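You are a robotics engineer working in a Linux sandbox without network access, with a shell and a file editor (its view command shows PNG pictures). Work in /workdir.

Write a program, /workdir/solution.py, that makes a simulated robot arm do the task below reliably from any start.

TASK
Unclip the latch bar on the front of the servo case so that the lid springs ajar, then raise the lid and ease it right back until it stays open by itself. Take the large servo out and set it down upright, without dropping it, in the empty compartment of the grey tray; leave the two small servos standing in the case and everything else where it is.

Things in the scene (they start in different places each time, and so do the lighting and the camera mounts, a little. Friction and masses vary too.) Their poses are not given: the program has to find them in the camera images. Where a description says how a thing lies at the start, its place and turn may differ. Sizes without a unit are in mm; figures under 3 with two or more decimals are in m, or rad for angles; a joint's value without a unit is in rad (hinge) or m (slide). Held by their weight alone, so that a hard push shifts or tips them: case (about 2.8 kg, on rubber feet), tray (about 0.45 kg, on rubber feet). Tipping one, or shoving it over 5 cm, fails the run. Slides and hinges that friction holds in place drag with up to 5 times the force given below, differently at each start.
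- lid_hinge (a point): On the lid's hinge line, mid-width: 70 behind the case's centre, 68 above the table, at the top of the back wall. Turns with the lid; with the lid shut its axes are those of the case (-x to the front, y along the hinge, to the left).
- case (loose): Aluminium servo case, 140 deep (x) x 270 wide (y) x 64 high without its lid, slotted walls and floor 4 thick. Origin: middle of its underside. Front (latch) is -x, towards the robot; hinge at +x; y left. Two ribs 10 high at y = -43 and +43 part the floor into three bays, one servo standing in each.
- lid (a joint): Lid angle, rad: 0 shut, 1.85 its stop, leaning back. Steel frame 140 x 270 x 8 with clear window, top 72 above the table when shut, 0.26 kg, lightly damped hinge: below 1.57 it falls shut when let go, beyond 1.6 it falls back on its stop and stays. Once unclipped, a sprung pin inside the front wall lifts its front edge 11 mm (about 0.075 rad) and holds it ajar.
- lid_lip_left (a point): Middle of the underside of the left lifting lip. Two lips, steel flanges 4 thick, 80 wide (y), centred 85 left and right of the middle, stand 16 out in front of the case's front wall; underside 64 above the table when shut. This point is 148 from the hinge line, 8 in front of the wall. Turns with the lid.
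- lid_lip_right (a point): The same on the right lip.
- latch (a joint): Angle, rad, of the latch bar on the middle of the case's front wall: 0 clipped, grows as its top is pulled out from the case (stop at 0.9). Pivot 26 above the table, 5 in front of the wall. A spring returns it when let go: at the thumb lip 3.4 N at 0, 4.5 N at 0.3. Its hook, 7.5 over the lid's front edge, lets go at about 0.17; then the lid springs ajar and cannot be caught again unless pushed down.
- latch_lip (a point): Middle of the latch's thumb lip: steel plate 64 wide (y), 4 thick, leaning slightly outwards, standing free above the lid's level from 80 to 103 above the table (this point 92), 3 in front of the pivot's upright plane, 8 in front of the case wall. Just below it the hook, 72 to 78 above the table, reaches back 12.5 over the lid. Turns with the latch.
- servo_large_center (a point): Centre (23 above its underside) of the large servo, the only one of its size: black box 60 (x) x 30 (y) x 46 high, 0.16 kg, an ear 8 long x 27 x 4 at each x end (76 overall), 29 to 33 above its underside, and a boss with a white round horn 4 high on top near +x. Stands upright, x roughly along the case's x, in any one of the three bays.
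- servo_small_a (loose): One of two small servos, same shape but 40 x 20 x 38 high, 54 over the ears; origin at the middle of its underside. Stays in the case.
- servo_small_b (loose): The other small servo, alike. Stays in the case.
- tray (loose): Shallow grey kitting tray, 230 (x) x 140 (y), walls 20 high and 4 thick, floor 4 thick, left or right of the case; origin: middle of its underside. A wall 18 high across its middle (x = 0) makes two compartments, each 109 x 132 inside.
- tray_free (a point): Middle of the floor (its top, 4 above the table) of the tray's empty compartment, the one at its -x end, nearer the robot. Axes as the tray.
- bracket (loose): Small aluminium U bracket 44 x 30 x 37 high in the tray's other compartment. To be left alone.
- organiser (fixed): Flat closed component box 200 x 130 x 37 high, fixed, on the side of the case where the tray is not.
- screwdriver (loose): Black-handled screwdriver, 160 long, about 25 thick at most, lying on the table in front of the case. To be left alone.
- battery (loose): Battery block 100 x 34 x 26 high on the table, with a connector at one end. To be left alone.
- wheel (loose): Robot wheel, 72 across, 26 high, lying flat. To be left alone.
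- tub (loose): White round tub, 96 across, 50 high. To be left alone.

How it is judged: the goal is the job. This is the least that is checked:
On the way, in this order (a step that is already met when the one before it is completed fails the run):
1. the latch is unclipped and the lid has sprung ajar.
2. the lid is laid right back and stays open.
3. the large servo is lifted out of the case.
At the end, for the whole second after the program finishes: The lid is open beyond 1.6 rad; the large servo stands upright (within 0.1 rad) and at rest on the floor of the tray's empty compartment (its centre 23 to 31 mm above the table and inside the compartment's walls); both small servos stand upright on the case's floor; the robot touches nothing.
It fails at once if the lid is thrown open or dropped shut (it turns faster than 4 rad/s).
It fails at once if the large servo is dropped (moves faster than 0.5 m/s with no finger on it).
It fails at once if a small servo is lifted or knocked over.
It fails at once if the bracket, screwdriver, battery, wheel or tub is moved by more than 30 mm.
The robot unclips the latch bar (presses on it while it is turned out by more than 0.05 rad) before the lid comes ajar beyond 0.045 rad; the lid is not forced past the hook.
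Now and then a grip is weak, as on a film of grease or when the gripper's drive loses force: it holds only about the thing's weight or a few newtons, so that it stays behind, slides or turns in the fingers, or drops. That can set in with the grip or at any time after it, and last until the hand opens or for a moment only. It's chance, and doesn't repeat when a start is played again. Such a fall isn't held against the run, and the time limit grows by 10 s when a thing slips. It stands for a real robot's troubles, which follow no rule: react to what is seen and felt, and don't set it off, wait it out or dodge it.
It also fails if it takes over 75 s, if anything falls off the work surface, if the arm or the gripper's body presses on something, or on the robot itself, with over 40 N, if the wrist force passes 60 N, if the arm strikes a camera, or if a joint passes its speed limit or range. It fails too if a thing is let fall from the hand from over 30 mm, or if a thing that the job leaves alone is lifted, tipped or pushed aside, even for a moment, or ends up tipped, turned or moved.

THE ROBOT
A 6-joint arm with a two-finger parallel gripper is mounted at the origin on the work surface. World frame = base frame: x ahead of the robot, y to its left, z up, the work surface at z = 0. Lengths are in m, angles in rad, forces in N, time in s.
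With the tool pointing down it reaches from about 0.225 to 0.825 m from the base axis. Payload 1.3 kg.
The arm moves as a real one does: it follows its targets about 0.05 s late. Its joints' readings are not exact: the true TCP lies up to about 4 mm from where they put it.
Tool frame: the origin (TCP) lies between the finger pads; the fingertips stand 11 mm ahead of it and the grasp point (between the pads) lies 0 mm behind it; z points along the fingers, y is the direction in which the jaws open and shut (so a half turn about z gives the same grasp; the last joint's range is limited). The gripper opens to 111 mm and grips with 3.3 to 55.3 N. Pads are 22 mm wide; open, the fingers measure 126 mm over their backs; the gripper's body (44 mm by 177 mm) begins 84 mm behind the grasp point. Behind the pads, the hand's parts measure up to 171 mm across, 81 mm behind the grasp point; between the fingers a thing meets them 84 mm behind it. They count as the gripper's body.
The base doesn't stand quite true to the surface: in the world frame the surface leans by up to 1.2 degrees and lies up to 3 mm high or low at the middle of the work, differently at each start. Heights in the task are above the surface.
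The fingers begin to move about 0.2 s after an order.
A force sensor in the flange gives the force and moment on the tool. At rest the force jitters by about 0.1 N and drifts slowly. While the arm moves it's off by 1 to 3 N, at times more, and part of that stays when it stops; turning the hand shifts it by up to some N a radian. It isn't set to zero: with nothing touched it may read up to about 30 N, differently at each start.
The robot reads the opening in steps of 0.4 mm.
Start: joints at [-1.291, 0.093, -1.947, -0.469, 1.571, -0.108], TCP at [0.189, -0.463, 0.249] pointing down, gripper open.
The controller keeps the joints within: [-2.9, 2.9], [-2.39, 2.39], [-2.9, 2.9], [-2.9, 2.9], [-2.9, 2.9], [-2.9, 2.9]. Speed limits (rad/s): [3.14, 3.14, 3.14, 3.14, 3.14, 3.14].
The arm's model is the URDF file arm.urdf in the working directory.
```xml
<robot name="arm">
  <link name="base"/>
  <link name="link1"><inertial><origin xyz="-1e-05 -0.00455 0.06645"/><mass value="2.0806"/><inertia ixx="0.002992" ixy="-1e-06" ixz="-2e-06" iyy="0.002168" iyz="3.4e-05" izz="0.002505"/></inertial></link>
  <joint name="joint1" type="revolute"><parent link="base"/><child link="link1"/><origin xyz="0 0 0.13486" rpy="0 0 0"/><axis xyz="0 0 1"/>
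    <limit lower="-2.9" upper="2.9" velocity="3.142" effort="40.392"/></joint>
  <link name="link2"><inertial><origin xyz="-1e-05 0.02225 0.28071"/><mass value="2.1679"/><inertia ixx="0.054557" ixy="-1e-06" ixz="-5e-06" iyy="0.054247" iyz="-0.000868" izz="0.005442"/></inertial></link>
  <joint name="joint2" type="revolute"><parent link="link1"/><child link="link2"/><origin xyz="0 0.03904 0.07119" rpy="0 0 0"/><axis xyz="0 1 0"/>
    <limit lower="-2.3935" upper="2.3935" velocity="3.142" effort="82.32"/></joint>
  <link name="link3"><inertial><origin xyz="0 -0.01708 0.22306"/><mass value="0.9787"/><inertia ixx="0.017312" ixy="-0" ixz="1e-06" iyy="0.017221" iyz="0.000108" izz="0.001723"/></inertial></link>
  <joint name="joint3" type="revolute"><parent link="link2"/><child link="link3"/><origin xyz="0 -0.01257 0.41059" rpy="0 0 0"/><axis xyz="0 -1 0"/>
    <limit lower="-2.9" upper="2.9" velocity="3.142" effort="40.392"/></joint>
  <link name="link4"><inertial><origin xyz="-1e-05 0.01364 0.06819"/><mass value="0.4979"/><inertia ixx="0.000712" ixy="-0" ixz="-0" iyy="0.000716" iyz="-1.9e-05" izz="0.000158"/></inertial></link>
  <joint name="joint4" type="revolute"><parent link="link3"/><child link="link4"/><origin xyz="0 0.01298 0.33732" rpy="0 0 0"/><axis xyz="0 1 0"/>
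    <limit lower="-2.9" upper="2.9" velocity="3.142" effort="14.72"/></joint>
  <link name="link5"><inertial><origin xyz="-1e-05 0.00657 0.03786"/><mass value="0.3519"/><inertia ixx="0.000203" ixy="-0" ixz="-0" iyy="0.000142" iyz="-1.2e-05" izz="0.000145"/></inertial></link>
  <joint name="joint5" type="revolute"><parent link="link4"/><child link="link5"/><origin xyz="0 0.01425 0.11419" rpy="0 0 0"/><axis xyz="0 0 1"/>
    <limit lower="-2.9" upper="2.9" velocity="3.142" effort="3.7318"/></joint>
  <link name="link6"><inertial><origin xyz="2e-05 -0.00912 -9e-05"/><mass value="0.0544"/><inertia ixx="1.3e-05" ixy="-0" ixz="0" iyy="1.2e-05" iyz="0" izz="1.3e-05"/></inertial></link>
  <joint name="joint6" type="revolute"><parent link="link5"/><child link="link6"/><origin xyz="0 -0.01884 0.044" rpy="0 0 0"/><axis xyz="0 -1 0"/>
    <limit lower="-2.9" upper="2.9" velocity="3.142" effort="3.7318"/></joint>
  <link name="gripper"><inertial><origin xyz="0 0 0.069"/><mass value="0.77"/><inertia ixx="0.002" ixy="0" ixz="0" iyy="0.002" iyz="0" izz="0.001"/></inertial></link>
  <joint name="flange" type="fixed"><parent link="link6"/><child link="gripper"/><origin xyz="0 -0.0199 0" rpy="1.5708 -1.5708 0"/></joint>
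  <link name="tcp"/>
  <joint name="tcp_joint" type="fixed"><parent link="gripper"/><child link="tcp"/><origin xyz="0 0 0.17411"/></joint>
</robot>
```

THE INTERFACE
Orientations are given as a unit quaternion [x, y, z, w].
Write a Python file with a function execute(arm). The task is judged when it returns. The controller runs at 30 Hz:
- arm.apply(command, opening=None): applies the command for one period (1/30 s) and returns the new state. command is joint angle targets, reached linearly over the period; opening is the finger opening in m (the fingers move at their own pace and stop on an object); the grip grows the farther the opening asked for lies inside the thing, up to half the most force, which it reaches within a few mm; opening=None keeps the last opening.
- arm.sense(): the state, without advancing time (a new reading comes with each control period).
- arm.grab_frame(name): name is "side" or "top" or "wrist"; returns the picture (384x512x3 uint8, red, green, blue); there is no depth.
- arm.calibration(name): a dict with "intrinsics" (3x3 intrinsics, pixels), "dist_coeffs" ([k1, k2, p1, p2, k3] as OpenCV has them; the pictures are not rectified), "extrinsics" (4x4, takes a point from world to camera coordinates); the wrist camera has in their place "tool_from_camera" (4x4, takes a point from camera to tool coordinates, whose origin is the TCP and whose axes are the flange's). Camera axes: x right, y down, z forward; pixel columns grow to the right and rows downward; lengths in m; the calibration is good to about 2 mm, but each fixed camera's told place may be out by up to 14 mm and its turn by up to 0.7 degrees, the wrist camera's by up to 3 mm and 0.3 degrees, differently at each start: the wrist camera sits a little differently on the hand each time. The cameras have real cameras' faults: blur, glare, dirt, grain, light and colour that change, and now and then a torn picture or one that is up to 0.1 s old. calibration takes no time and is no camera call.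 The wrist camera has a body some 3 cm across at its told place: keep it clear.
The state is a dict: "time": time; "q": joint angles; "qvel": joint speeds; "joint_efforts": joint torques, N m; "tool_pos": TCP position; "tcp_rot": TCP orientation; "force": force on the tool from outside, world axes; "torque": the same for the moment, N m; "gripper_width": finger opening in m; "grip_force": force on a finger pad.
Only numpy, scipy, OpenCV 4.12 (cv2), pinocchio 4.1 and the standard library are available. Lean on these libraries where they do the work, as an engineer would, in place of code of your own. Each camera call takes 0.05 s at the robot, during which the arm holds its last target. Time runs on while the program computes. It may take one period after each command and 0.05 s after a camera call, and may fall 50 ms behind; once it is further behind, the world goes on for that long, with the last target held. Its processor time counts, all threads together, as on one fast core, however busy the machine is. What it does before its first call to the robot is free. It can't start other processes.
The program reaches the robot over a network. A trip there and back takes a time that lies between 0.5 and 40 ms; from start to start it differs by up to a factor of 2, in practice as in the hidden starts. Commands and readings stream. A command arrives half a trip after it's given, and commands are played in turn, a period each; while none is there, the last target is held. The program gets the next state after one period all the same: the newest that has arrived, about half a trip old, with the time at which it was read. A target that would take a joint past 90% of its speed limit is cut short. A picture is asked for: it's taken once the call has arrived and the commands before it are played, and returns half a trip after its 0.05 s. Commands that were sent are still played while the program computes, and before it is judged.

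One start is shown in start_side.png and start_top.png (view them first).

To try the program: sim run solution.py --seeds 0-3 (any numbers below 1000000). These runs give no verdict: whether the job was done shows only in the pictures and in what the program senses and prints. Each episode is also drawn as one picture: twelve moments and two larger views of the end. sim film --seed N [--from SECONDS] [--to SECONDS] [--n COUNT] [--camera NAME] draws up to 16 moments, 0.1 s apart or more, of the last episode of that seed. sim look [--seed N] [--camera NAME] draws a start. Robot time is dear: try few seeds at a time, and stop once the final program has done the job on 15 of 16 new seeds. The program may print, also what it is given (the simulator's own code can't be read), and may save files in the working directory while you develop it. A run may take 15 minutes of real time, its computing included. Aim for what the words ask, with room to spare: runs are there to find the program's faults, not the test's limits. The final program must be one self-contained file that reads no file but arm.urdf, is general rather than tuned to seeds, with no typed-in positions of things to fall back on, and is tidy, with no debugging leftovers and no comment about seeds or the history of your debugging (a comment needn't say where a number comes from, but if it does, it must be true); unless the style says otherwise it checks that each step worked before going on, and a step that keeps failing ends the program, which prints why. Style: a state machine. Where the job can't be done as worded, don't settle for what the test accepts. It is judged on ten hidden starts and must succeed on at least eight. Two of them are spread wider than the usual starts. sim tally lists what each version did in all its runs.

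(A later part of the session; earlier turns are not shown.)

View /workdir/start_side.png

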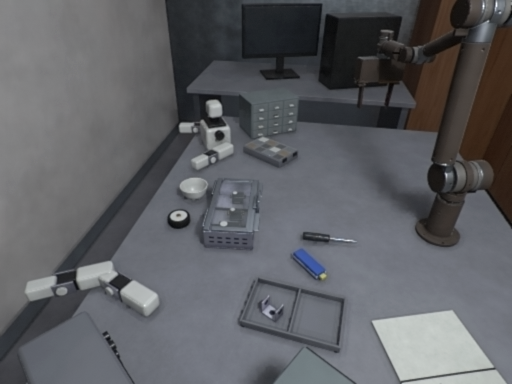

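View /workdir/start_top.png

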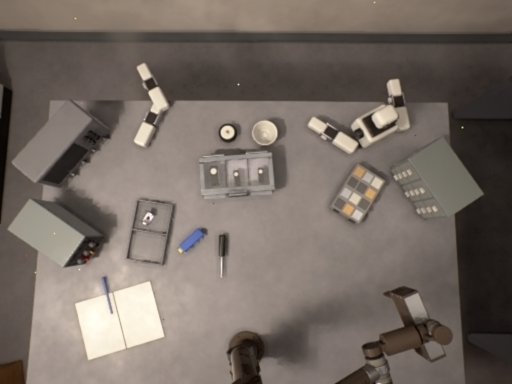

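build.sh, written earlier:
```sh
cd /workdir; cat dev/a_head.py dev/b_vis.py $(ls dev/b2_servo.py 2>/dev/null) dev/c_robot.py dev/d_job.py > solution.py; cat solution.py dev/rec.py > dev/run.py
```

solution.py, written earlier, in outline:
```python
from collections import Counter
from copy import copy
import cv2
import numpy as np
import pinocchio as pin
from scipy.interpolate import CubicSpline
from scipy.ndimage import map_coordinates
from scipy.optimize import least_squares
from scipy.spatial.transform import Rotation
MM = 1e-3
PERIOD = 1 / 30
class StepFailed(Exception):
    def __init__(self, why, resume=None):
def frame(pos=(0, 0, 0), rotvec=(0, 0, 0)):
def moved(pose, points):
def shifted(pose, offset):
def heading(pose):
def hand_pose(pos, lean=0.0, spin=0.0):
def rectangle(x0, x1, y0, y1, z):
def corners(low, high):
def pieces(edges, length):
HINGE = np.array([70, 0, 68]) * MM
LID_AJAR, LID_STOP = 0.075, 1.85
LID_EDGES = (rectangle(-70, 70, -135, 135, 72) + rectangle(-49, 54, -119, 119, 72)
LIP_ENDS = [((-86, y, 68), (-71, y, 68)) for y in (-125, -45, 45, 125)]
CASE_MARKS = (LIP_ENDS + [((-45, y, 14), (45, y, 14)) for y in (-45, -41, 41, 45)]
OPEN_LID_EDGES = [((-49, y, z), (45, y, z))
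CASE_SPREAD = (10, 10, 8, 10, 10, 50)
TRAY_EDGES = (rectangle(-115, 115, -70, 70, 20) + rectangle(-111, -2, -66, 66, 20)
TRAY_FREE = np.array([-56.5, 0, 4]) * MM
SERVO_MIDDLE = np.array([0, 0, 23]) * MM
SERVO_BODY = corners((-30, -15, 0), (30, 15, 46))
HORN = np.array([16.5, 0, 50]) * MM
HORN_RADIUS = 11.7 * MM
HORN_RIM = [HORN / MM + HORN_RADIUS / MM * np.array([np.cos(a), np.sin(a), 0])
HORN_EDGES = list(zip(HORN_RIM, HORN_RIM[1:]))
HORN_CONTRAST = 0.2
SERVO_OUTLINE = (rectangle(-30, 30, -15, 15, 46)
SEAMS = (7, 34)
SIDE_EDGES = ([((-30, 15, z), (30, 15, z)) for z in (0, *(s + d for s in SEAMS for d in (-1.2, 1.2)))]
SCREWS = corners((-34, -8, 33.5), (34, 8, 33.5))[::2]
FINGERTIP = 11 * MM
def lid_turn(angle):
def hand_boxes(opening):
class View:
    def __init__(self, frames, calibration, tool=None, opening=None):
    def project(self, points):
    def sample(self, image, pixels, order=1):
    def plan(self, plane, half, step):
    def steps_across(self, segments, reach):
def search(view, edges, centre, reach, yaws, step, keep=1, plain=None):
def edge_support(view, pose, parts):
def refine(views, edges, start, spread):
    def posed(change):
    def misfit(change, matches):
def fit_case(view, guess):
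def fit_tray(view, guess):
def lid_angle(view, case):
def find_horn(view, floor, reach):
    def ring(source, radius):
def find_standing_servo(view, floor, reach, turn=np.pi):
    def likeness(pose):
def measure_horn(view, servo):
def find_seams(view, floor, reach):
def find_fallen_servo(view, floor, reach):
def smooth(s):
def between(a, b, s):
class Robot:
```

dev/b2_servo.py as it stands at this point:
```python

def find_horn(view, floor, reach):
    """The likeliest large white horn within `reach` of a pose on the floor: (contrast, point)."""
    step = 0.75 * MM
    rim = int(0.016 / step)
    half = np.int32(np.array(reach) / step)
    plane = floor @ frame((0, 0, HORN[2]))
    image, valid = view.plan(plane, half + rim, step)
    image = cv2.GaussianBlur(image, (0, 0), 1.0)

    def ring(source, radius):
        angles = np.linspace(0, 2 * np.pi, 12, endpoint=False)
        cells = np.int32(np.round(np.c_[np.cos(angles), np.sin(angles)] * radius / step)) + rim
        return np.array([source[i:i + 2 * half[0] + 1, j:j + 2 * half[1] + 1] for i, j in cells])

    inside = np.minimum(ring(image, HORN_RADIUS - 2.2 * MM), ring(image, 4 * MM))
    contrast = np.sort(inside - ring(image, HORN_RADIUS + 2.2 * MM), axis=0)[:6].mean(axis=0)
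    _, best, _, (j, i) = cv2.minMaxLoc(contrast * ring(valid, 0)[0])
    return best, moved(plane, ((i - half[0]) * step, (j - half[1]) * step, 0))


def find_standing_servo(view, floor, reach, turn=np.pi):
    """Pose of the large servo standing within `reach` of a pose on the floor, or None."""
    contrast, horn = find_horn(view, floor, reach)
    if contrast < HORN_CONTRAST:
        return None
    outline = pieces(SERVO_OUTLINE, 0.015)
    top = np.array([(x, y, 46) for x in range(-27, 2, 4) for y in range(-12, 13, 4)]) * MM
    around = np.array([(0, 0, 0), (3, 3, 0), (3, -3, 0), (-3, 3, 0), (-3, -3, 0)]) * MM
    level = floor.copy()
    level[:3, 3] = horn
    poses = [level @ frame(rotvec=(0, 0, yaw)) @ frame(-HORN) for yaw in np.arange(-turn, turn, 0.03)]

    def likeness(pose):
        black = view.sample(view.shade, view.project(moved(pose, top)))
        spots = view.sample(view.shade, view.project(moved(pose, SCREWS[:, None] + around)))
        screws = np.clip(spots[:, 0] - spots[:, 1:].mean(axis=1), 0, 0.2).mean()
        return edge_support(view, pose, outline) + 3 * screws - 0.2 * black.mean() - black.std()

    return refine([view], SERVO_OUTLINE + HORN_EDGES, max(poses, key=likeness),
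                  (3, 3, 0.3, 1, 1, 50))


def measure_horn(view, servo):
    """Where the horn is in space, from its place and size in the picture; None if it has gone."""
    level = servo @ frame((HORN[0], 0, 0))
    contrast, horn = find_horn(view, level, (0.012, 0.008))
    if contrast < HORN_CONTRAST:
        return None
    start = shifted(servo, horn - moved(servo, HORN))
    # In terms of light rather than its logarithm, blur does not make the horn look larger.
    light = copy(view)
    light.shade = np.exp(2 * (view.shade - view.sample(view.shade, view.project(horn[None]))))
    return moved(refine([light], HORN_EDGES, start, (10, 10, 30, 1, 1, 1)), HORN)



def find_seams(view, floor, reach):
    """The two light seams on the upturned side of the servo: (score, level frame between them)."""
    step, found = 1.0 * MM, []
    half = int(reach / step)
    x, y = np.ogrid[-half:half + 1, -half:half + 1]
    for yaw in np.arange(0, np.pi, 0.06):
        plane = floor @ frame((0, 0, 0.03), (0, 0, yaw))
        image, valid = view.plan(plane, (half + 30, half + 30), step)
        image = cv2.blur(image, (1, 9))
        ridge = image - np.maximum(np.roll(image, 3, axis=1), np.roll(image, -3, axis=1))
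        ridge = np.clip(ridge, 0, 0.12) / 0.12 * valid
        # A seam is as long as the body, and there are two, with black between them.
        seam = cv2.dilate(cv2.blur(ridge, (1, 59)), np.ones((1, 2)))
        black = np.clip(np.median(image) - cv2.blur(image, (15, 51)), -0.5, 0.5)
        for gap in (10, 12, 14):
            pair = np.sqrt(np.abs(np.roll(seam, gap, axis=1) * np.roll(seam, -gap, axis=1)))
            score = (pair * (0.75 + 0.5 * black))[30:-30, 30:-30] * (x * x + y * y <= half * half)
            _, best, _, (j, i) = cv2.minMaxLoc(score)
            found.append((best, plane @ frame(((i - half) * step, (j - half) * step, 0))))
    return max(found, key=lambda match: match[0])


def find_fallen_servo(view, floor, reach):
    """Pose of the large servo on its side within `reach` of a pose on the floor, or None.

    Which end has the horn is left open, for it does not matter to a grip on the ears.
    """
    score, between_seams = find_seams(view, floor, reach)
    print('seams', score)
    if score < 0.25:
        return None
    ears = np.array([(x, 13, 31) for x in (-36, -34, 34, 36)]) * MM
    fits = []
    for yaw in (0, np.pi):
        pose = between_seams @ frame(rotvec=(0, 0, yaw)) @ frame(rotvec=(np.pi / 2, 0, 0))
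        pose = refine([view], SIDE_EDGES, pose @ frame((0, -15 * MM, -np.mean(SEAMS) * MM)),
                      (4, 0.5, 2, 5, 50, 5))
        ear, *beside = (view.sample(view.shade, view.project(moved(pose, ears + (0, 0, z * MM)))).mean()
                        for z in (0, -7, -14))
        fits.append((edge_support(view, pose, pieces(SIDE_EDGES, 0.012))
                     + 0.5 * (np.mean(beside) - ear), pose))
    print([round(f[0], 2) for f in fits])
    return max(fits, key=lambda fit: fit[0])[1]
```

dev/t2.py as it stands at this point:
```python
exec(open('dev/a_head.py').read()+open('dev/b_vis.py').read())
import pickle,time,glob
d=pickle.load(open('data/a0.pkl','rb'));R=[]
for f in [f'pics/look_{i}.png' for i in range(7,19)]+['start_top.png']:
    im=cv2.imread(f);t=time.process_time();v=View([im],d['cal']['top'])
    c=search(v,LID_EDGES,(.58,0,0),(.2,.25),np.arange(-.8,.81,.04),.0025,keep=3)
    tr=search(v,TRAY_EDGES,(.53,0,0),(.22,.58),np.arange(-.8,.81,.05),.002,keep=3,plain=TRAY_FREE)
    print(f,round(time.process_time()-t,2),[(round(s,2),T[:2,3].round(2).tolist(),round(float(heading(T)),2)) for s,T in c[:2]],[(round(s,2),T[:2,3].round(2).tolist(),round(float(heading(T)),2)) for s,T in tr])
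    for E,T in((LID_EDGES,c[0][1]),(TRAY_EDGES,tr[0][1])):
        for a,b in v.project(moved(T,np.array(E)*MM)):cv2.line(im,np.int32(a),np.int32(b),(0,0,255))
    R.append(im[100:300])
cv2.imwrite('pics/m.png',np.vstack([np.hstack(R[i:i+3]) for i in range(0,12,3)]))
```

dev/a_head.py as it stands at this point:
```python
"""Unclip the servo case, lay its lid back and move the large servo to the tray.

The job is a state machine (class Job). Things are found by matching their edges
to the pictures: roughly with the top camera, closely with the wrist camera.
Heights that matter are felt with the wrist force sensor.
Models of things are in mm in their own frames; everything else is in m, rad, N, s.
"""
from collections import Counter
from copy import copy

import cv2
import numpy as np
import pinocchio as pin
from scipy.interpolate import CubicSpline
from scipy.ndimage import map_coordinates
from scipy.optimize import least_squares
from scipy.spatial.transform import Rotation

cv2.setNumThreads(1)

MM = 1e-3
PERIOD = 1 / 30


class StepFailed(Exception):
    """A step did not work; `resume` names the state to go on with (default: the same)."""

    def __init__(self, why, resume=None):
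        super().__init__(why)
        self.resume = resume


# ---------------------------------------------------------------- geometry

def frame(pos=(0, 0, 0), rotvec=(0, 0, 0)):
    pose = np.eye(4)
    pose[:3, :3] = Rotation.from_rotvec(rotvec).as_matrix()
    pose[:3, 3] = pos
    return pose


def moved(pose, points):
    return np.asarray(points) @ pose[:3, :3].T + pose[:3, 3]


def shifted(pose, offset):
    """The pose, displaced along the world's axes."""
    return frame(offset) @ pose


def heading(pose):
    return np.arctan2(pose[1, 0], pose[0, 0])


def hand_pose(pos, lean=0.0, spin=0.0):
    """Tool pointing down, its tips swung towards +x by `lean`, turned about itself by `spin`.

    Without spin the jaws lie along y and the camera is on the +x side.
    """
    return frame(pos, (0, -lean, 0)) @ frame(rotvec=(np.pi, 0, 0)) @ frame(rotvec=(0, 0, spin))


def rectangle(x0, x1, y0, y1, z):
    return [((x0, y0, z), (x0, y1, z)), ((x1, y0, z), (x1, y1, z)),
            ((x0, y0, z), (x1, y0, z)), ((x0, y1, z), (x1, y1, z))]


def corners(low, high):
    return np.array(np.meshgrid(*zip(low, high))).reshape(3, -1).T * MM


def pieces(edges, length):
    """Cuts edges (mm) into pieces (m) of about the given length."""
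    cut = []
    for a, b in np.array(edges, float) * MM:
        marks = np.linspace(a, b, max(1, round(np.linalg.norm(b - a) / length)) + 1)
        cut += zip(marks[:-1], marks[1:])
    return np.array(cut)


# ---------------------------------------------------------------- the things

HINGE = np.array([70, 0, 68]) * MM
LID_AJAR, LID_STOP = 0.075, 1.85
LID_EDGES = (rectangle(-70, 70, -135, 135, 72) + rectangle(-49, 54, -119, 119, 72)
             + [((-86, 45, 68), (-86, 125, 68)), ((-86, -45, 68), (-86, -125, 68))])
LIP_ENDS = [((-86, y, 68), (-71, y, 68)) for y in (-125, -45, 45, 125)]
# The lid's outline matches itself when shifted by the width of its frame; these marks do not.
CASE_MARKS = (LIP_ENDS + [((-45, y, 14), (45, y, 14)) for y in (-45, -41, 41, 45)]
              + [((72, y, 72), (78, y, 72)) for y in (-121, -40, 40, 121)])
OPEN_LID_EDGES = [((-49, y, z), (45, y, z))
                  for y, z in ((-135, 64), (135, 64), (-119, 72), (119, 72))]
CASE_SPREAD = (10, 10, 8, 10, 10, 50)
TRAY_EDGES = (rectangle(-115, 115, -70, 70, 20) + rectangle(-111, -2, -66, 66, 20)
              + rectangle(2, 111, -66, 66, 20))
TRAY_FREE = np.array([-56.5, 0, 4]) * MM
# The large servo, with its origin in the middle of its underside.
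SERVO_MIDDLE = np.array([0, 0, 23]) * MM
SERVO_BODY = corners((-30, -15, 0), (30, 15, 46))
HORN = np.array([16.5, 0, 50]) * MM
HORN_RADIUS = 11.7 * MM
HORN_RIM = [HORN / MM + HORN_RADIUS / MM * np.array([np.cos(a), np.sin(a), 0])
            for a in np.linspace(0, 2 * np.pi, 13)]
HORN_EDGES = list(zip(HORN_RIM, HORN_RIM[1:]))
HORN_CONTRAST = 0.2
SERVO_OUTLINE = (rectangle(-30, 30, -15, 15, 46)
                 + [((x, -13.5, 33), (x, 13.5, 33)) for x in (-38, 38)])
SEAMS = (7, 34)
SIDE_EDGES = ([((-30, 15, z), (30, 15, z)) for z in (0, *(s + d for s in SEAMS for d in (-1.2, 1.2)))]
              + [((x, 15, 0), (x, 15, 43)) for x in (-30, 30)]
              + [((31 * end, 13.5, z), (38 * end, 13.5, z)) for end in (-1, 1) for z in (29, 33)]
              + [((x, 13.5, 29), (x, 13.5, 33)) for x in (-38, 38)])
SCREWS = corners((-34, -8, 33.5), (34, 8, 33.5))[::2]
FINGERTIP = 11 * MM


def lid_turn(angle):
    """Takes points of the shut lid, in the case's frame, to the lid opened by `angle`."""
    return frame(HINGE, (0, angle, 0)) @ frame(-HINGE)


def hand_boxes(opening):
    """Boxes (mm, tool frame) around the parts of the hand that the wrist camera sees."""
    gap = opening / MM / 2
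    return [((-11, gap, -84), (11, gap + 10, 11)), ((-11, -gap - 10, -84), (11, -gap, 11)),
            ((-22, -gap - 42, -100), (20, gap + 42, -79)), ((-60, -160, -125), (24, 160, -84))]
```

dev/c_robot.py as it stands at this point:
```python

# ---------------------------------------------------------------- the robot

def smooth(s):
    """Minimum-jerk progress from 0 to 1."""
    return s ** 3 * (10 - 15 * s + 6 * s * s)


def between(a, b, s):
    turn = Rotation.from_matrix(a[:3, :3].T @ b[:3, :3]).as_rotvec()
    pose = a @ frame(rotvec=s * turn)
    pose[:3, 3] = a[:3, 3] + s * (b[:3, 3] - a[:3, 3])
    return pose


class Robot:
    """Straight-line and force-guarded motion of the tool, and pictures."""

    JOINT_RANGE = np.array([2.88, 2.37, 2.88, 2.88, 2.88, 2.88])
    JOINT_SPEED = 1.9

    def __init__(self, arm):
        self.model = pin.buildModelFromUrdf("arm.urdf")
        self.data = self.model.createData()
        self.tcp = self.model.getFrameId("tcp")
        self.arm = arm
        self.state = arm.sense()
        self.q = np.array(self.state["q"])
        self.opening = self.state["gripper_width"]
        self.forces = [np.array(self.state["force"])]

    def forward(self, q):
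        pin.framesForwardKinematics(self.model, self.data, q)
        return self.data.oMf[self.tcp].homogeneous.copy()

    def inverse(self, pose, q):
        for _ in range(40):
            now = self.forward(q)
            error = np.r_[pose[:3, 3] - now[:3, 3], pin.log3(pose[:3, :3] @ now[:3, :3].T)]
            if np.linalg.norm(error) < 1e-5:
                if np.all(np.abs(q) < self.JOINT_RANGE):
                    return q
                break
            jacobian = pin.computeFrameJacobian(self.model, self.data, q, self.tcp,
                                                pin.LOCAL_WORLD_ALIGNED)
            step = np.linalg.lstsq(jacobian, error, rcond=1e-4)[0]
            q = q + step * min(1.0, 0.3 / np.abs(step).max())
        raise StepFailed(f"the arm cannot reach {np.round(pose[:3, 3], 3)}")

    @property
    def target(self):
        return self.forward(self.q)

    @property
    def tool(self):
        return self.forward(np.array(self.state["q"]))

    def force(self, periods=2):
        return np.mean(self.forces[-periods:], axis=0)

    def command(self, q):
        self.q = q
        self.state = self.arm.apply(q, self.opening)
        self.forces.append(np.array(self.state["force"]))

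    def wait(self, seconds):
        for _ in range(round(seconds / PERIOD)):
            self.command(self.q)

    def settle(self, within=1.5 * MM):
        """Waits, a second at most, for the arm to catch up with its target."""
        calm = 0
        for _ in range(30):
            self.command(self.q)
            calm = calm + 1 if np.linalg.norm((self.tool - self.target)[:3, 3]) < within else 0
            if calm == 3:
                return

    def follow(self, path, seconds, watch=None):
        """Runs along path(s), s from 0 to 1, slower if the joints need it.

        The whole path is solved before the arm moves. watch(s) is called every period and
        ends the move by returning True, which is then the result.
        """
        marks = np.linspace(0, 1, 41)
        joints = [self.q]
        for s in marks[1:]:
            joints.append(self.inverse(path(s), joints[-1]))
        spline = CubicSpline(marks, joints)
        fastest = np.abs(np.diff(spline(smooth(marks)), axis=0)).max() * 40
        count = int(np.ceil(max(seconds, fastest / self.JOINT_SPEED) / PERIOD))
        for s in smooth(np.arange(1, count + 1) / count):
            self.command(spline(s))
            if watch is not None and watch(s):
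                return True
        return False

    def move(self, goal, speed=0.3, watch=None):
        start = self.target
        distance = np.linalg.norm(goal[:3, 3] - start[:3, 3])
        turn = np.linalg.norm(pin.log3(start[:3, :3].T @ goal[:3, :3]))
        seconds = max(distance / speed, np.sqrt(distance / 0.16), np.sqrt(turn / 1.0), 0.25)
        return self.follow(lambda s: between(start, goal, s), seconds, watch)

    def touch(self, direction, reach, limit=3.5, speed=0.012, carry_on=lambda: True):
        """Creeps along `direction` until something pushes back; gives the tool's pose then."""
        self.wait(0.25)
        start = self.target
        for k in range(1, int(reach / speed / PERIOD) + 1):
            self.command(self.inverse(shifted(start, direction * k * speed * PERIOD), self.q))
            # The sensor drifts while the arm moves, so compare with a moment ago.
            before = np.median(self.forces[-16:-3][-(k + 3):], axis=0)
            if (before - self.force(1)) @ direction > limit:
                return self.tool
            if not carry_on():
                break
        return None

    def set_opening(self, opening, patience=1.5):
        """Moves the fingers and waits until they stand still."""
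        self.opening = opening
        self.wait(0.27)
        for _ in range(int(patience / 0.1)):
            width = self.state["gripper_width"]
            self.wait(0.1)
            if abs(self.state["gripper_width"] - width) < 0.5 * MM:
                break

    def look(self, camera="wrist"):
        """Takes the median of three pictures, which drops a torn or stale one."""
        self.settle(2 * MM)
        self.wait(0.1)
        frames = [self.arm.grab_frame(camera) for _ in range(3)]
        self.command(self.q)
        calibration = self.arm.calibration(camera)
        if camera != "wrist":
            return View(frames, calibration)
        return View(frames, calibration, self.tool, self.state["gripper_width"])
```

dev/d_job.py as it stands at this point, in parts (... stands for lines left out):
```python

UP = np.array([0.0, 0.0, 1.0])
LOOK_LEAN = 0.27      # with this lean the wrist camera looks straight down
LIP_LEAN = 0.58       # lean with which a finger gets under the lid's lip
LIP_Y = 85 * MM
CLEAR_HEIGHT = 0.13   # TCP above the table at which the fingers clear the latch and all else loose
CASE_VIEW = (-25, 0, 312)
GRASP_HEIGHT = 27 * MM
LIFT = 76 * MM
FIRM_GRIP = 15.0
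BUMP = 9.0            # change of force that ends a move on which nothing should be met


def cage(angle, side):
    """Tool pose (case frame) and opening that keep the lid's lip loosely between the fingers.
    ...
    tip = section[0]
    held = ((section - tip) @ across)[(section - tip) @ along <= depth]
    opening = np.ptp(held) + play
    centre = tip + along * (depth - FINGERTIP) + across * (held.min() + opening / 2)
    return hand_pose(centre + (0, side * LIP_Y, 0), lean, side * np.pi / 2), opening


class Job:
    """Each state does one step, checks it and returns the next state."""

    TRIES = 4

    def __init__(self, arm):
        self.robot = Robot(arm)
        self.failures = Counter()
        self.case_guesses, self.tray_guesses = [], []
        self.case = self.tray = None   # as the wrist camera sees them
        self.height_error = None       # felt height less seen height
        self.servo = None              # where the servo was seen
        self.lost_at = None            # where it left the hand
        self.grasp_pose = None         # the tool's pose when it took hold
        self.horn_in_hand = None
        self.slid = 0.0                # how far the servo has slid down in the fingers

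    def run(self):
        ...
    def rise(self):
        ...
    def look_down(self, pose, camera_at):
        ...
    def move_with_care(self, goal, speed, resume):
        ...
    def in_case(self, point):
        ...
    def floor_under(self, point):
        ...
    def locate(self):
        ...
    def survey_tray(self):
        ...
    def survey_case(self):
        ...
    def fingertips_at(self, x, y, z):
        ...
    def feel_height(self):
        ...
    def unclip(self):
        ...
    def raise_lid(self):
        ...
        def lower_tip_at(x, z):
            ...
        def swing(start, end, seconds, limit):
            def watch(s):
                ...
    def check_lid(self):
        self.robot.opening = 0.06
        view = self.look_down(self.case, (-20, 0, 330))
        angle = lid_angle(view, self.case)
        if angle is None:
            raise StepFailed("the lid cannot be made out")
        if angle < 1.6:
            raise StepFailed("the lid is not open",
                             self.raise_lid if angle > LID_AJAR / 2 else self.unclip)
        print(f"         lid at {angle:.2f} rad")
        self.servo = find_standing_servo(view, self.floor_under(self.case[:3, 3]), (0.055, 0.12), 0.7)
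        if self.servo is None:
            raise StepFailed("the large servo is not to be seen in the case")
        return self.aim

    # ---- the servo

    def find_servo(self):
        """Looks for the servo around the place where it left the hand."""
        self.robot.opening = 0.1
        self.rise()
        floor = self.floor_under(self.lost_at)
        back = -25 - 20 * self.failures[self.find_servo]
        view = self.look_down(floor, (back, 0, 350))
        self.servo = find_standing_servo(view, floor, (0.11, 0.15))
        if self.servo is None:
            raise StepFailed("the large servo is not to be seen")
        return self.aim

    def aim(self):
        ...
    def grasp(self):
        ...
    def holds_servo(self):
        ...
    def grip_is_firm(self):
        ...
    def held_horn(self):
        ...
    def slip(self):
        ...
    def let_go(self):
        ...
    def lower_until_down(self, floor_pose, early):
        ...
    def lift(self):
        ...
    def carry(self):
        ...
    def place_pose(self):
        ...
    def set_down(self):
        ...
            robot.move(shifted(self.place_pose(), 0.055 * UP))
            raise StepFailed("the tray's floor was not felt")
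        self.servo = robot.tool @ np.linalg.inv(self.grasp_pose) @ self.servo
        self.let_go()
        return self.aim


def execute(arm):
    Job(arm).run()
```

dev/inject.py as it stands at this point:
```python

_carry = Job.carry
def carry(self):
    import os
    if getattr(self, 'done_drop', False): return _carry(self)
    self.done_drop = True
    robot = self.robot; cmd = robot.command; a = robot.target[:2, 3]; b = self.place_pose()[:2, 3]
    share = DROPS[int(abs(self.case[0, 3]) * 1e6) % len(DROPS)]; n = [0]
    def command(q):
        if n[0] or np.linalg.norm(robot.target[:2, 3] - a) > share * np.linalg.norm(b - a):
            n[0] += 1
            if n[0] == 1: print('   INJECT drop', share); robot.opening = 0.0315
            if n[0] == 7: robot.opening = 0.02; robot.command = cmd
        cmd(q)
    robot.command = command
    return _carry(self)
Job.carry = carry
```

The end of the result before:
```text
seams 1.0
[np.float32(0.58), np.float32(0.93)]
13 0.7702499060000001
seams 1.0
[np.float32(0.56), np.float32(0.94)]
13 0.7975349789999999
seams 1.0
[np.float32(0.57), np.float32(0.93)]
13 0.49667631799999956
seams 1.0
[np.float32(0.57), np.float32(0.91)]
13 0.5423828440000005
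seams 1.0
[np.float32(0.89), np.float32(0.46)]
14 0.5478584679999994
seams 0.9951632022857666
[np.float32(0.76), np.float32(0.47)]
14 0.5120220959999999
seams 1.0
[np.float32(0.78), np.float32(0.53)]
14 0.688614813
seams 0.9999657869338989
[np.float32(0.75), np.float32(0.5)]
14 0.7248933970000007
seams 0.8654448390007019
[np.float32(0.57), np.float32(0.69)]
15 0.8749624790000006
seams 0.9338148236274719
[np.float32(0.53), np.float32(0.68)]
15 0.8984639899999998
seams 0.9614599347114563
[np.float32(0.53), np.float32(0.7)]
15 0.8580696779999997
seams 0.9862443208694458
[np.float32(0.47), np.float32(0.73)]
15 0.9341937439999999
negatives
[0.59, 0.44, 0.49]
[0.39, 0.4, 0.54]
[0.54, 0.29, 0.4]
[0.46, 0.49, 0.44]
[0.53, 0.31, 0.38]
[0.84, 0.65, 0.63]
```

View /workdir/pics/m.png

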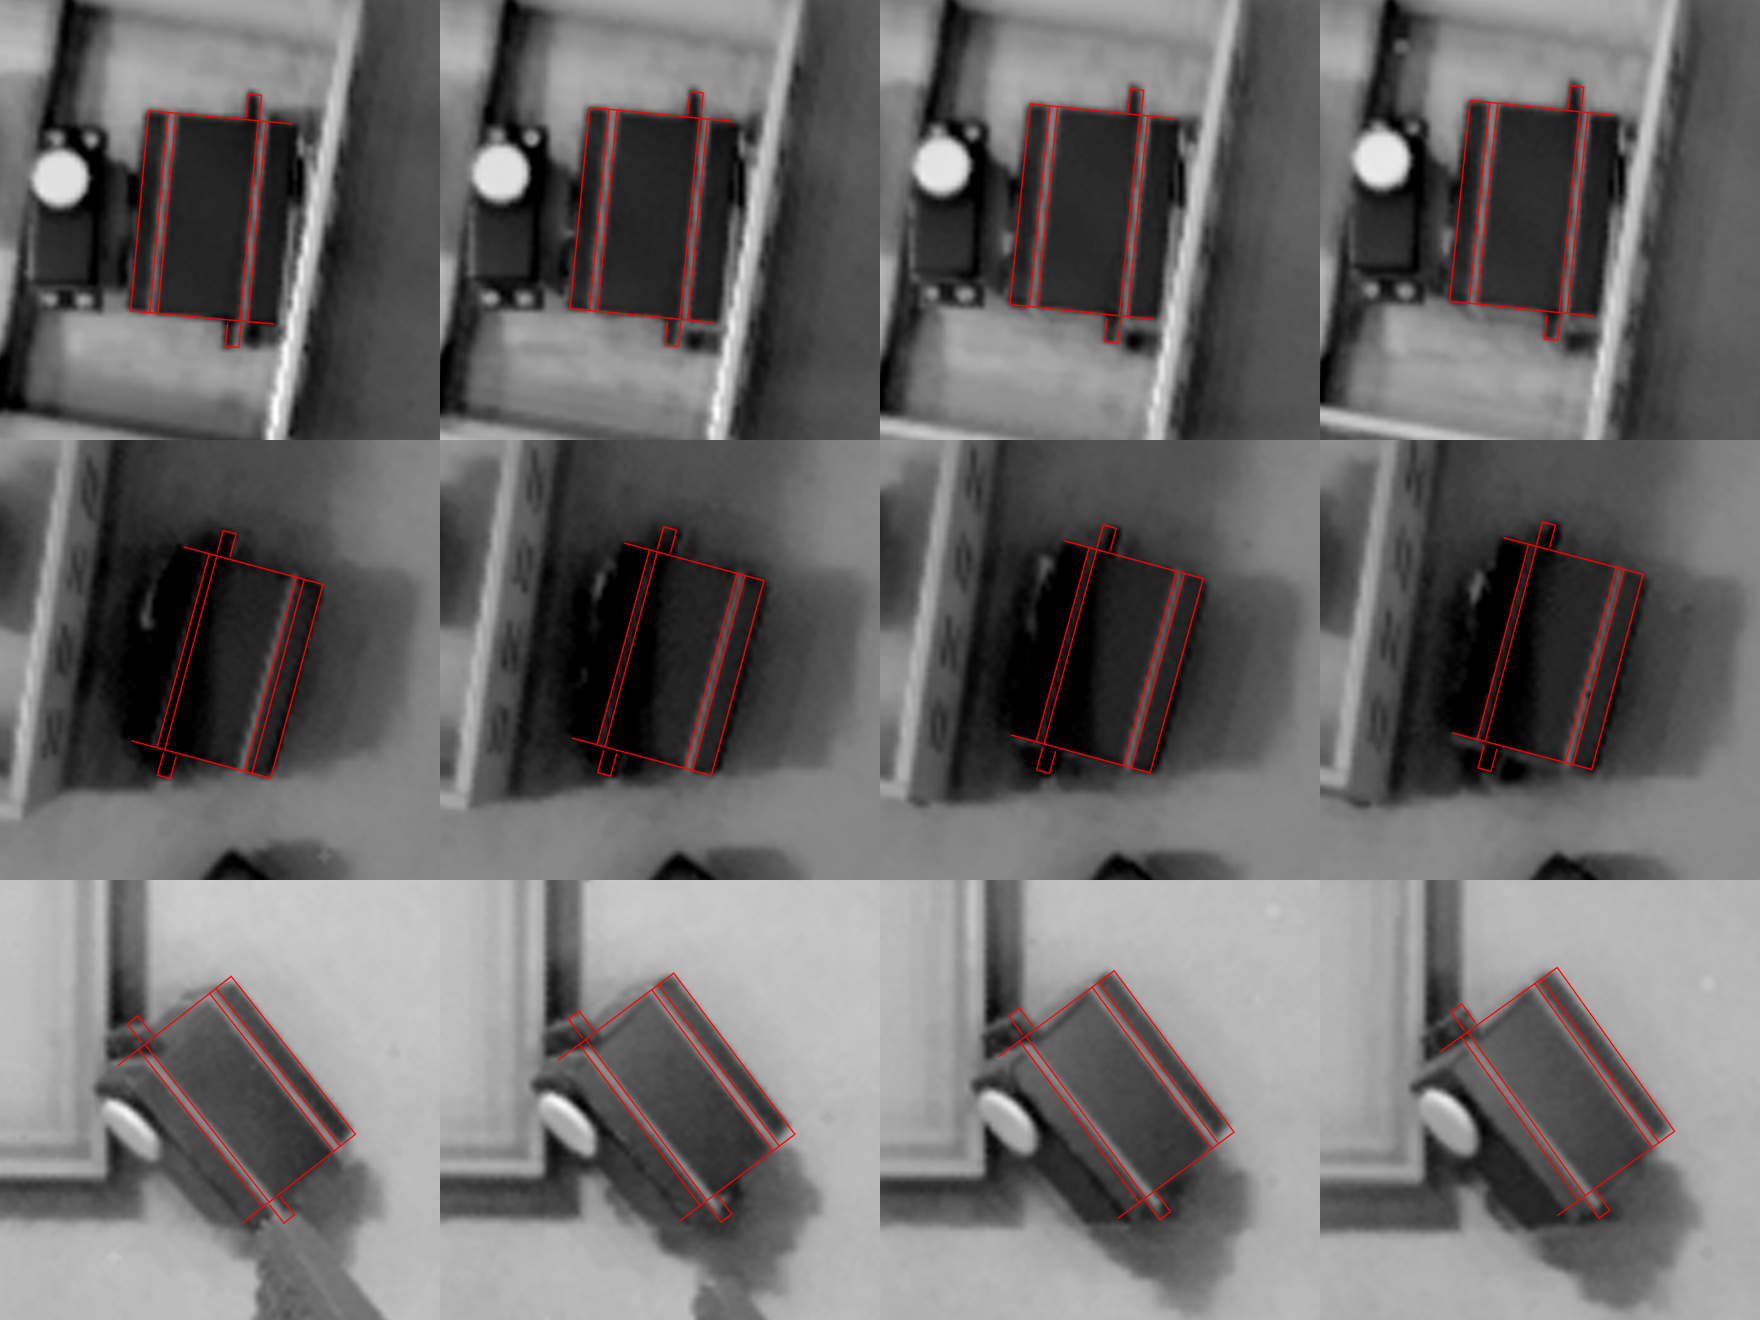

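```bash
cd /workdir; python - <<'E'
s=open('dev/b2_servo.py').read()
s=s.replace("    print('seams', score)\n","").replace("score < 0.25","score < 0.65").replace("    print([round(f[0], 2) for f in fits])\n    return max(fits, key=lambda fit: fit[0])[1]\n",'''    score, pose = max(fits, key=lambda fit: fit[0])
    return pose if score > 0.55 else None


def find_servo_in(view, floor, reach):
    """Pose of the large servo, standing or fallen, or None."""
    servo = find_standing_servo(view, floor, (reach, reach))
    return find_fallen_servo(view, floor, reach) if servo is None else servo


def is_standing(servo):
    return servo[2, 2] > 0.7

''')
open('dev/b2_servo.py','w').write(s)
s=open('dev/a_head.py').read()
s=s.replace("SERVO_BODY = corners((-30, -15, 0), (30, 15, 46))\n","SERVO_BODY = corners((-30, -15, 0), (30, 15, 46))\nEAR_AXIS = np.array([0, 0, 31]) * MM\n").replace("from copy import copy\n","from copy import copy\nfrom typing import NamedTuple\n")
open('dev/a_head.py','w').write(s)

s=open('dev/c_robot.py').read()
a=s.index("    def touch(");b=s.index("    def set_opening")
s=s[:a]+'''    def touch(self, direction, reach, limit=3.5, speed=0.012, carry_on=lambda: True):
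        """Creeps along `direction` until something pushes back: the tool's pose then, or None."""
        self.wait(0.25)
        start = self.target
        for k in range(1, int(reach / speed / PERIOD) + 1):
            self.command(self.inverse(shifted(start, direction * k * speed * PERIOD), self.q))
            # The sensor drifts while the arm moves, so compare with a moment ago.
            before = np.median(self.forces[-min(k + 6, 22):-3], axis=0)
            if (before - self.force(1)) @ direction > limit:
                contact = self.tool
                self.wait(0.1)
                if (before - self.force(2)) @ direction > 0.7 * limit:
                    return contact
            if not carry_on():
                break
        return None

'''+s[b:]
open('dev/c_robot.py','w').write(s)

s=open('dev/d_job.py').read()
s=s.replace('''class Job:''','''class Transfer(NamedTuple):
    """One pick and place of the servo."""
    grasp: np.ndarray   # tool pose that takes hold
    place: np.ndarray   # tool pose that sets it down
    opening: float      # of the jaws around it, before and after
    least_width: float  # the jaws have lost it if they are narrower than this


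def standing_transfer(servo, case, free):
    """Grips the servo's sides, leaning so that the camera keeps clear of the lid."""
    if np.cos(heading(servo) - heading(case)) < 0:
        servo = servo @ frame(rotvec=(0, 0, np.pi))
    hold = hand_pose((0, 0, 27 * MM), LOOK_LEAN)
    # A little towards the case, so that the hand's body hardly overhangs the tray's outer wall.
    inwards = np.sign(moved(np.linalg.inv(free), case[:3, 3])[1]) * 10 * MM
    return Transfer(servo @ hold, free @ frame((0, inwards, 0)) @ hold, 0.05, 0.026)


def fallen_transfer(servo, case, free):
    """Grips a fallen servo by the tips of its ears.

    Lying across the compartment, it is stood up by swinging the hand about the jaws' axis.
    Lying anywhere else, it is first laid across the compartment, where there is room for that.
    """
    ears = moved(servo, EAR_AXIS)
    across = min((heading(servo) + np.pi / 2, heading(servo) - np.pi / 2),
                 key=lambda yaw: -np.cos(yaw - np.arctan2(ears[1], ears[0])))
    level = frame(ears, (0, 0, across))
    in_compartment = np.all(np.abs(moved(np.linalg.inv(free), ears)[:2]) < (0.026, 0.012))
    if in_compartment and np.cos(across - heading(free)) > 0.97:
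        leans = (0.6, -0.8) if servo[:3, 2] @ free[:3, 0] < 0 else (-0.8, 0.6)
        short = frame((0, 0, -7 * MM))
        return Transfer(level @ hand_pose((0, 0, 0), leans[0]) @ short,
                        free @ hand_pose((0, 0, 33 * MM), leans[1]) @ short, 0.09, 0.071)
    # Tilt the hand towards the robot as far as its body needs to stay in front of the lid.
    body = moved(np.linalg.inv(case) @ level, corners((-22, -89, 0), (22, 89, 0)))
    by_lid = body[:, 1].min() < 0.145 and body[:, 1].max() > -0.145
    tilt = np.clip((body[:, 0].max() - 0.072) / 0.084, 0, 0.3) if by_lid else 0.0
    grasp = frame(ears, -tilt * case[:3, 1]) @ frame(rotvec=(0, 0, across)) @ hand_pose((0, 0, 0))
    return Transfer(grasp, free @ hand_pose((0, 0, 15 * MM)), 0.09, 0.057)


class Job:''')
s=s.replace("GRASP_HEIGHT = 27 * MM\n","")
a=s.index("        self.servo = None  ");b=s.index("    def run(")
s=s[:a]+'''        self.servo = None              # where the servo was last seen standing or lying
        self.left_at = None            # where it should be now, when out of the hand
        self.transfer = None
        self.horn_in_hand = None

'''+s[b:]
s=s.replace('''        return self.aim

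    # ---- the servo''','''        self.left_at = self.servo[:3, 3]
        return self.aim

    # ---- the servo''')
a=s.index("    def find_servo(self)");b=s.index("def execute")
s=s[:a]+'''    def compartment(self):
        return self.tray @ frame(TRAY_FREE)

    def holds_servo(self):
        return self.robot.state["gripper_width"] > self.transfer.least_width

    def grip_is_firm(self):
        return self.holds_servo() and self.robot.state["grip_force"] > FIRM_GRIP

    def held_horn(self):
        """The horn's place in the tool's frame, or None if it is not about where it was grasped."""
        view = self.robot.look()
        tool = self.robot.tool
        horn = measure_horn(view, tool @ np.linalg.inv(self.transfer.grasp) @ self.servo)
        return None if horn is None else moved(np.linalg.inv(tool), horn)

    def seen_slip(self):
        """How far the servo has moved in the fingers, if it is held with its horn in sight."""
        if not is_standing(self.servo):
            return 0.0
        horn = self.held_horn()
        return np.inf if horn is None else np.linalg.norm(horn - self.horn_in_hand)

    def lower_until_down(self, landing, early):
        """Lowers the servo to `early` above where the tool should end up, then on by feel."""
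        robot = self.robot
        near, free = shifted(landing, early * UP), robot.force(4)
        if near[2, 3] < robot.target[2, 3]:
            robot.move(near, 0.1, lambda _: (robot.force() - free)[2] > BUMP or not self.holds_servo())
        if (robot.force() - free)[2] > BUMP:
            contact = robot.tool
        else:
            contact = robot.touch(-UP, early + 0.025, 3.0, 0.016, self.holds_servo)
        if contact is not None:
            robot.move(contact)
        return contact is not None

    def let_go(self):
        self.left_at = self.robot.tool[:3, 3]
        self.robot.set_opening(self.transfer.opening)
        self.rise()

    def look_at_servo(self):
        """Measures the servo from straight above the place where it should be."""
        floor = self.floor_under(self.left_at)
        servo = find_servo_in(self.look_down(floor, (-10, 0, 315)), floor, 0.04)
        if servo is None:
            raise StepFailed("the large servo is not where it should be", self.find_servo)
        self.servo, self.left_at = servo, moved(servo, SERVO_MIDDLE)

    def servo_is_home(self):
        body = moved(np.linalg.inv(self.compartment()) @ self.servo, SERVO_BODY)
        return is_standing(self.servo) and np.all(np.abs(body[:, :2]) < (0.051, 0.063))

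    def find_servo(self):
        """Looks for the servo around the place where it left the hand, from a new side each try."""
        self.robot.opening = 0.1
        self.rise()
        floor = self.floor_under(self.left_at)
        x, y = [(-30, 0), (-80, 0), (-40, 60), (-40, -60)][self.failures[self.find_servo]]
        servo = find_servo_in(self.look_down(floor, (x, y, 350)), floor, 0.13)
        if servo is None:
            raise StepFailed("the large servo is not to be seen")
        self.left_at = moved(servo, SERVO_MIDDLE)
        return self.aim

    def aim(self):
        self.look_at_servo()
        return None if self.servo_is_home() else self.grasp

    def grasp(self):
        robot = self.robot
        standing = is_standing(self.servo)
        plan = standing_transfer if standing else fallen_transfer
        self.transfer = plan(shifted(self.servo, self.height_error * UP), self.case, self.compartment())
        grasp, robot.opening = self.transfer.grasp, self.transfer.opening
        robot.move(shifted(grasp, 0.11 * UP))
        robot.move(shifted(grasp, 0.06 * UP))
        robot.settle()
        self.move_with_care(shifted(grasp, (0 if standing else 0.018) * UP), 0.06, self.find_servo)
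        if not standing:
            # The ears lie low, so feel for the floor with the fingertips.
            contact = robot.touch(-UP, 0.035, speed=0.016)
            robot.move(shifted(robot.target if contact is None else contact, 2.5 * MM * UP))
            self.transfer = self.transfer._replace(grasp=robot.target)
        robot.settle()
        robot.set_opening(self.transfer.least_width - 6 * MM)
        self.horn_in_hand = self.held_horn() if standing else None
        if not self.grip_is_firm() or (standing and self.horn_in_hand is None):
            self.let_go()
            raise StepFailed("no firm grip on the servo", self.aim)
        return self.lift

    def lift(self):
        robot, grasp = self.robot, self.transfer.grasp
        weak = robot.move(shifted(grasp, LIFT * UP), 0.07, lambda _: not self.grip_is_firm())
        if not weak and self.seen_slip() < 6 * MM and self.grip_is_firm():
            return self.carry
        if self.holds_servo():
            self.lower_until_down(grasp, 0.025)
        self.let_go()
        raise StepFailed("the grip gave way during the lift", self.aim)

    def carry(self):
        robot = self.robot
        stops = [shifted(self.transfer.place, 0.06 * UP)]
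        if self.in_case(robot.target[:3, 3]):
            # Leave over the side wall, which keeps clear of the latch and the lid.
            here, tray = moved(np.linalg.inv(self.case), [robot.target[:3, 3], self.tray[:3, 3]])
            way_out = (np.sign(tray[1]) * 0.175 - here[1]) * self.case[:3, 1]
            stops.insert(0, shifted(robot.target, way_out))
        for stop in stops:
            if robot.move(stop, 0.16, lambda _: not self.holds_servo()):
                self.left_at = robot.tool[:3, 3]
                raise StepFailed("the servo slipped out on the way", self.find_servo)
        return self.set_down

    def set_down(self):
        robot, place = self.robot, self.transfer.place
        landed = self.lower_until_down(place, 0.024 + min(self.seen_slip(), 0.025))
        if self.holds_servo() and not landed:
            robot.move(shifted(place, 0.06 * UP))
            raise StepFailed("the tray's floor was not felt")
        self.let_go()
        if not landed:
            raise StepFailed("the servo slipped out over the tray", self.aim)
        return self.check_servo

    def check_servo(self):
        self.look_at_servo()
        if not self.servo_is_home():
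            raise StepFailed("the servo does not yet stand in the compartment", self.grasp)
        offset = moved(np.linalg.inv(self.compartment()), self.servo[:3, 3])[:2]
        print(f"         servo {np.round(offset / MM)} mm from the compartment's middle")
        return None


'''+s[b:]
open('dev/d_job.py','w').write(s)
s=open('dev/inject.py').read().replace("self.place_pose()","self.transfer.place")
open('dev/inject.py','w').write(s)
E
sh dev/build.sh
cat > dev/t11.py <<'E'
import sys;sys.path.insert(0,'.')
from solution import *
import itertools
rb=Robot.__new__(Robot);rb.model=pin.buildModelFromUrdf('arm.urdf');rb.data=rb.model.createData();rb.tcp=rb.model.getFrameId('tcp')
def chain(P):
    q=np.array([0,.3,-2,-.9,1.57,0]);Q=[]
    for n,p in P:
        try:
            a=rb.forward(q)
            for s in np.linspace(0,1,8)[1:]:q=rb.inverse(between(a,p,s),q);Q.append(q)
        except StepFailed: return 'FAIL '+n
    Q=np.array(Q);return 'q3 %.2f..%.2f q4 %.2f'%(Q[:,2].min(),Q[:,2].max(),Q[:,3].min())
for x,y,yaw in itertools.product((.46,.5,.66,.7,.74),(0,.2),(-.5,0,.5)):
    C=frame((x,y,0),(0,0,yaw));side=min((1,-1),key=lambda s: abs(np.hypot(*moved(C,(0,s*LIP_Y,0))[:2])-.58))
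    P=[('pre',C@hand_pose((-.075,side*LIP_Y,.08),LIP_LEAN,side*np.pi/2))]+[('cage%.1f'%a,C@cage(a,side)[0]) for a in np.linspace(.075,1.81,8)];P.append(('up',P[-1][1]@frame((0,0,-.045))))
    P+=[('look',C@hand_pose((-.05,0,.16),.27)),('g',C@hand_pose((0,-side*.087,.03),.27))]
    print(x,y,yaw,chain(P))
for x,y,yaw in itertools.product((.4,.55,.65),(.3,.5),(-.4,.4)):
    F=frame((x,y,0),(0,0,yaw))@frame(TRAY_FREE)
    print('tray',x,y,yaw,chain([('look',F@hand_pose((-.02,0,.18),.27)),('pl',F@hand_pose((0,0,.03),.27)),('out',F@hand_pose((0,0,.02),.6)),('inup',F@hand_pose((0,0,.13),-.8)),('in',F@hand_pose((0,0,.02),-.8))]))
E
python dev/t11.py
```

```text
0.46 0 -0.5 q3 -2.60..-1.72 q4 -2.08
0.46 0 0 q3 -2.80..-1.79 q4 -2.72
0.46 0 0.5 q3 -2.60..-1.72 q4 -1.92
0.46 0.2 -0.5 q3 -2.52..-1.57 q4 -1.76
0.46 0.2 0 q3 -2.50..-1.59 q4 -2.08
0.46 0.2 0.5 q3 -2.66..-1.64 q4 -2.34
0.5 0 -0.5 q3 -2.48..-1.59 q4 -1.98
0.5 0 0 q3 -2.68..-1.67 q4 -2.50
0.5 0 0.5 q3 -2.48..-1.59 q4 -1.86
0.5 0.2 -0.5 q3 -2.41..-1.44 q4 -1.67
0.5 0.2 0 q3 -2.42..-1.47 q4 -2.02
0.5 0.2 0.5 q3 -2.54..-1.51 q4 -2.19
0.66 0 -0.5 q3 -2.30..-1.26 q4 -2.00
0.66 0 0 q3 -2.21..-1.05 q4 -1.98
0.66 0 0.5 q3 -2.31..-1.26 q4 -1.92
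0.66 0.2 -0.5 q3 -2.18..-1.28 q4 -1.72
0.66 0.2 0 q3 -2.19..-1.03 q4 -1.96
0.66 0.2 0.5 q3 -2.19..-0.99 q4 -1.94
0.7 0 -0.5 q3 -2.17..-1.09 q4 -1.89
0.7 0 0 q3 -2.12..-0.83 q4 -1.88
0.7 0 0.5 q3 -2.19..-1.08 q4 -1.83
0.7 0.2 -0.5 q3 -2.07..-1.11 q4 -1.65
0.7 0.2 0 q3 -2.09..-0.81 q4 -1.86
0.7 0.2 0.5 q3 -2.10..-0.77 q4 -1.84
0.74 0 -0.5 q3 -2.06..-0.88 q4 -1.79
0.74 0 0 q3 -2.04..-0.53 q4 -1.79
0.74 0 0.5 q3 -2.07..-0.87 q4 -1.74
0.74 0.2 -0.5 q3 -2.00..-0.90 q4 -1.57
0.74 0.2 0 q3 -2.02..-0.49 q4 -1.77
0.74 0.2 0.5 q3 -2.02..-0.46 q4 -1.75
tray 0.4 0.3 -0.4 q3 -2.39..-1.84 q4 -1.77
tray 0.4 0.3 0.4 q3 -2.59..-1.63 q4 -2.66
tray 0.4 0.5 -0.4 q3 -2.11..-1.51 q4 -1.14
tray 0.4 0.5 0.4 q3 -2.18..-1.10 q4 -2.02
tray 0.55 0.3 -0.4 q3 -2.07..-1.33 q4 -1.67
tray 0.55 0.3 0.4 q3 -2.24..-1.10 q4 -2.22
tray 0.55 0.5 -0.4 q3 -2.01..-0.93 q4 -1.13
tray 0.55 0.5 0.4 q3 -2.02..-0.17 q4 -1.83
tray 0.65 0.3 -0.4 q3 -1.99..-0.85 q4 -1.54
tray 0.65 0.3 0.4 q3 -2.00..-0.50 q4 -1.96
tray 0.65 0.5 -0.4 FAIL inup
tray 0.65 0.5 0.4 FAIL inup
```

```bash
cd /workdir; (cat solution.py; echo "DROPS=[.2,.3,.42,.55]"; cat dev/inject.py dev/rec.py) > dev/drop.py; sim run dev/drop.py --seeds 13-16 | grep -v -E "locate|survey|feel_h|unclip|lid at|raise_lid"
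```

```text
seed 13: ran (61.68 s, 2.38 s of it while the program computed)
  peaks (forces smoothed over 0.04 s; joint_speed as a share of its limit): {'wrist_N': 22.91, 'joint_speed': 0.62}
  printed:
             tray at [ 0.521 -0.253  0.003], match 0.75
             case at [ 0.589 -0.009  0.005], match 0.66
     25.8 s  check_lid
     28.2 s  aim
     29.2 s  grasp
     33.0 s  lift
     34.5 s  carry
       INJECT drop 0.42
             failed: the servo slipped out on the way
     35.7 s  find_servo
     37.6 s  aim
     38.9 s  grasp
             failed: the hand bumped into something
     42.0 s  find_servo
     44.1 s  aim
     45.4 s  grasp
             failed: the hand bumped into something
     48.5 s  find_servo
     50.5 s  aim
     51.8 s  grasp
             failed: the hand bumped into something
     54.9 s  find_servo
     56.8 s  aim
     58.0 s  grasp
    Giving up: grasp keeps failing: the hand bumped into something.
    data/r020_850.pkl
seed 14: ran (47.98 s, 2.19 s of it while the program computed)
  peaks (forces smoothed over 0.04 s; joint_speed as a share of its limit): {'wrist_N': 9.94, 'joint_speed': 0.62}
  printed:
             tray at [ 0.603  0.302 -0.002], match 0.74
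             case at [ 0.551 -0.123  0.003], match 0.66
     28.4 s  check_lid
     30.8 s  aim
     32.1 s  grasp
     35.9 s  lift
     37.5 s  carry
       INJECT drop 0.3
     40.7 s  set_down
     45.2 s  check_servo
             servo [  0. -15.] mm from the compartment's middle
    Done: the lid is open and the large servo stands in the tray.
    data/r017_3044.pkl
seed 15: ran (59.53 s, 2.46 s of it while the program computed)
  peaks (forces smoothed over 0.04 s; joint_speed as a share of its limit): {'wrist_N': 11.24, 'joint_speed': 0.64}
  printed:
             tray at [0.426 0.412 0.008], match 0.75
             case at [ 0.541 -0.012  0.002], match 0.66
     28.8 s  check_lid
     31.1 s  aim
     32.5 s  grasp
     37.2 s  lift
     38.9 s  carry
       INJECT drop 0.3
             failed: the servo slipped out on the way
     40.3 s  find_servo
     42.0 s  aim
     43.4 s  grasp
     48.1 s  lift
     49.7 s  carry
     51.9 s  set_down
     56.8 s  check_servo
             servo [ 2. -6.] mm from the compartment's middle
    Done: the lid is open and the large servo stands in the tray.
    data/r019_1267.pkl
seed 16: ran (56.08 s, 1.78 s of it while the program computed)
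  peaks (forces smoothed over 0.04 s; joint_speed as a share of its limit): {'wrist_N': 11.95, 'joint_speed': 0.63}
  printed:
             tray at [ 0.428 -0.441  0.002], match 0.70
             case at [0.56  0.03  0.006], match 0.65
     26.7 s  check_lid
     29.1 s  aim
     30.7 s  grasp
     34.5 s  lift
     36.1 s  carry
       INJECT drop 0.42
             failed: the servo slipped out on the way
     38.0 s  find_servo
     39.8 s  aim
     41.0 s  grasp
     44.7 s  lift
     46.5 s  carry
     48.4 s  set_down
     53.0 s  check_servo
             servo [2. 9.] mm from the compartment's middle
    Done: the lid is open and the large servo stands in the tray.
    data/r018_2676.pkl
seed 13 drawn, picture: /workdir/pics/film_22_13.png
seed 14 drawn, picture: /workdir/pics/film_22_14.png
seed 15 drawn, picture: /workdir/pics/film_22_15.png
seed 16 drawn, picture: /workdir/pics/film_22_16.png
4 run
```

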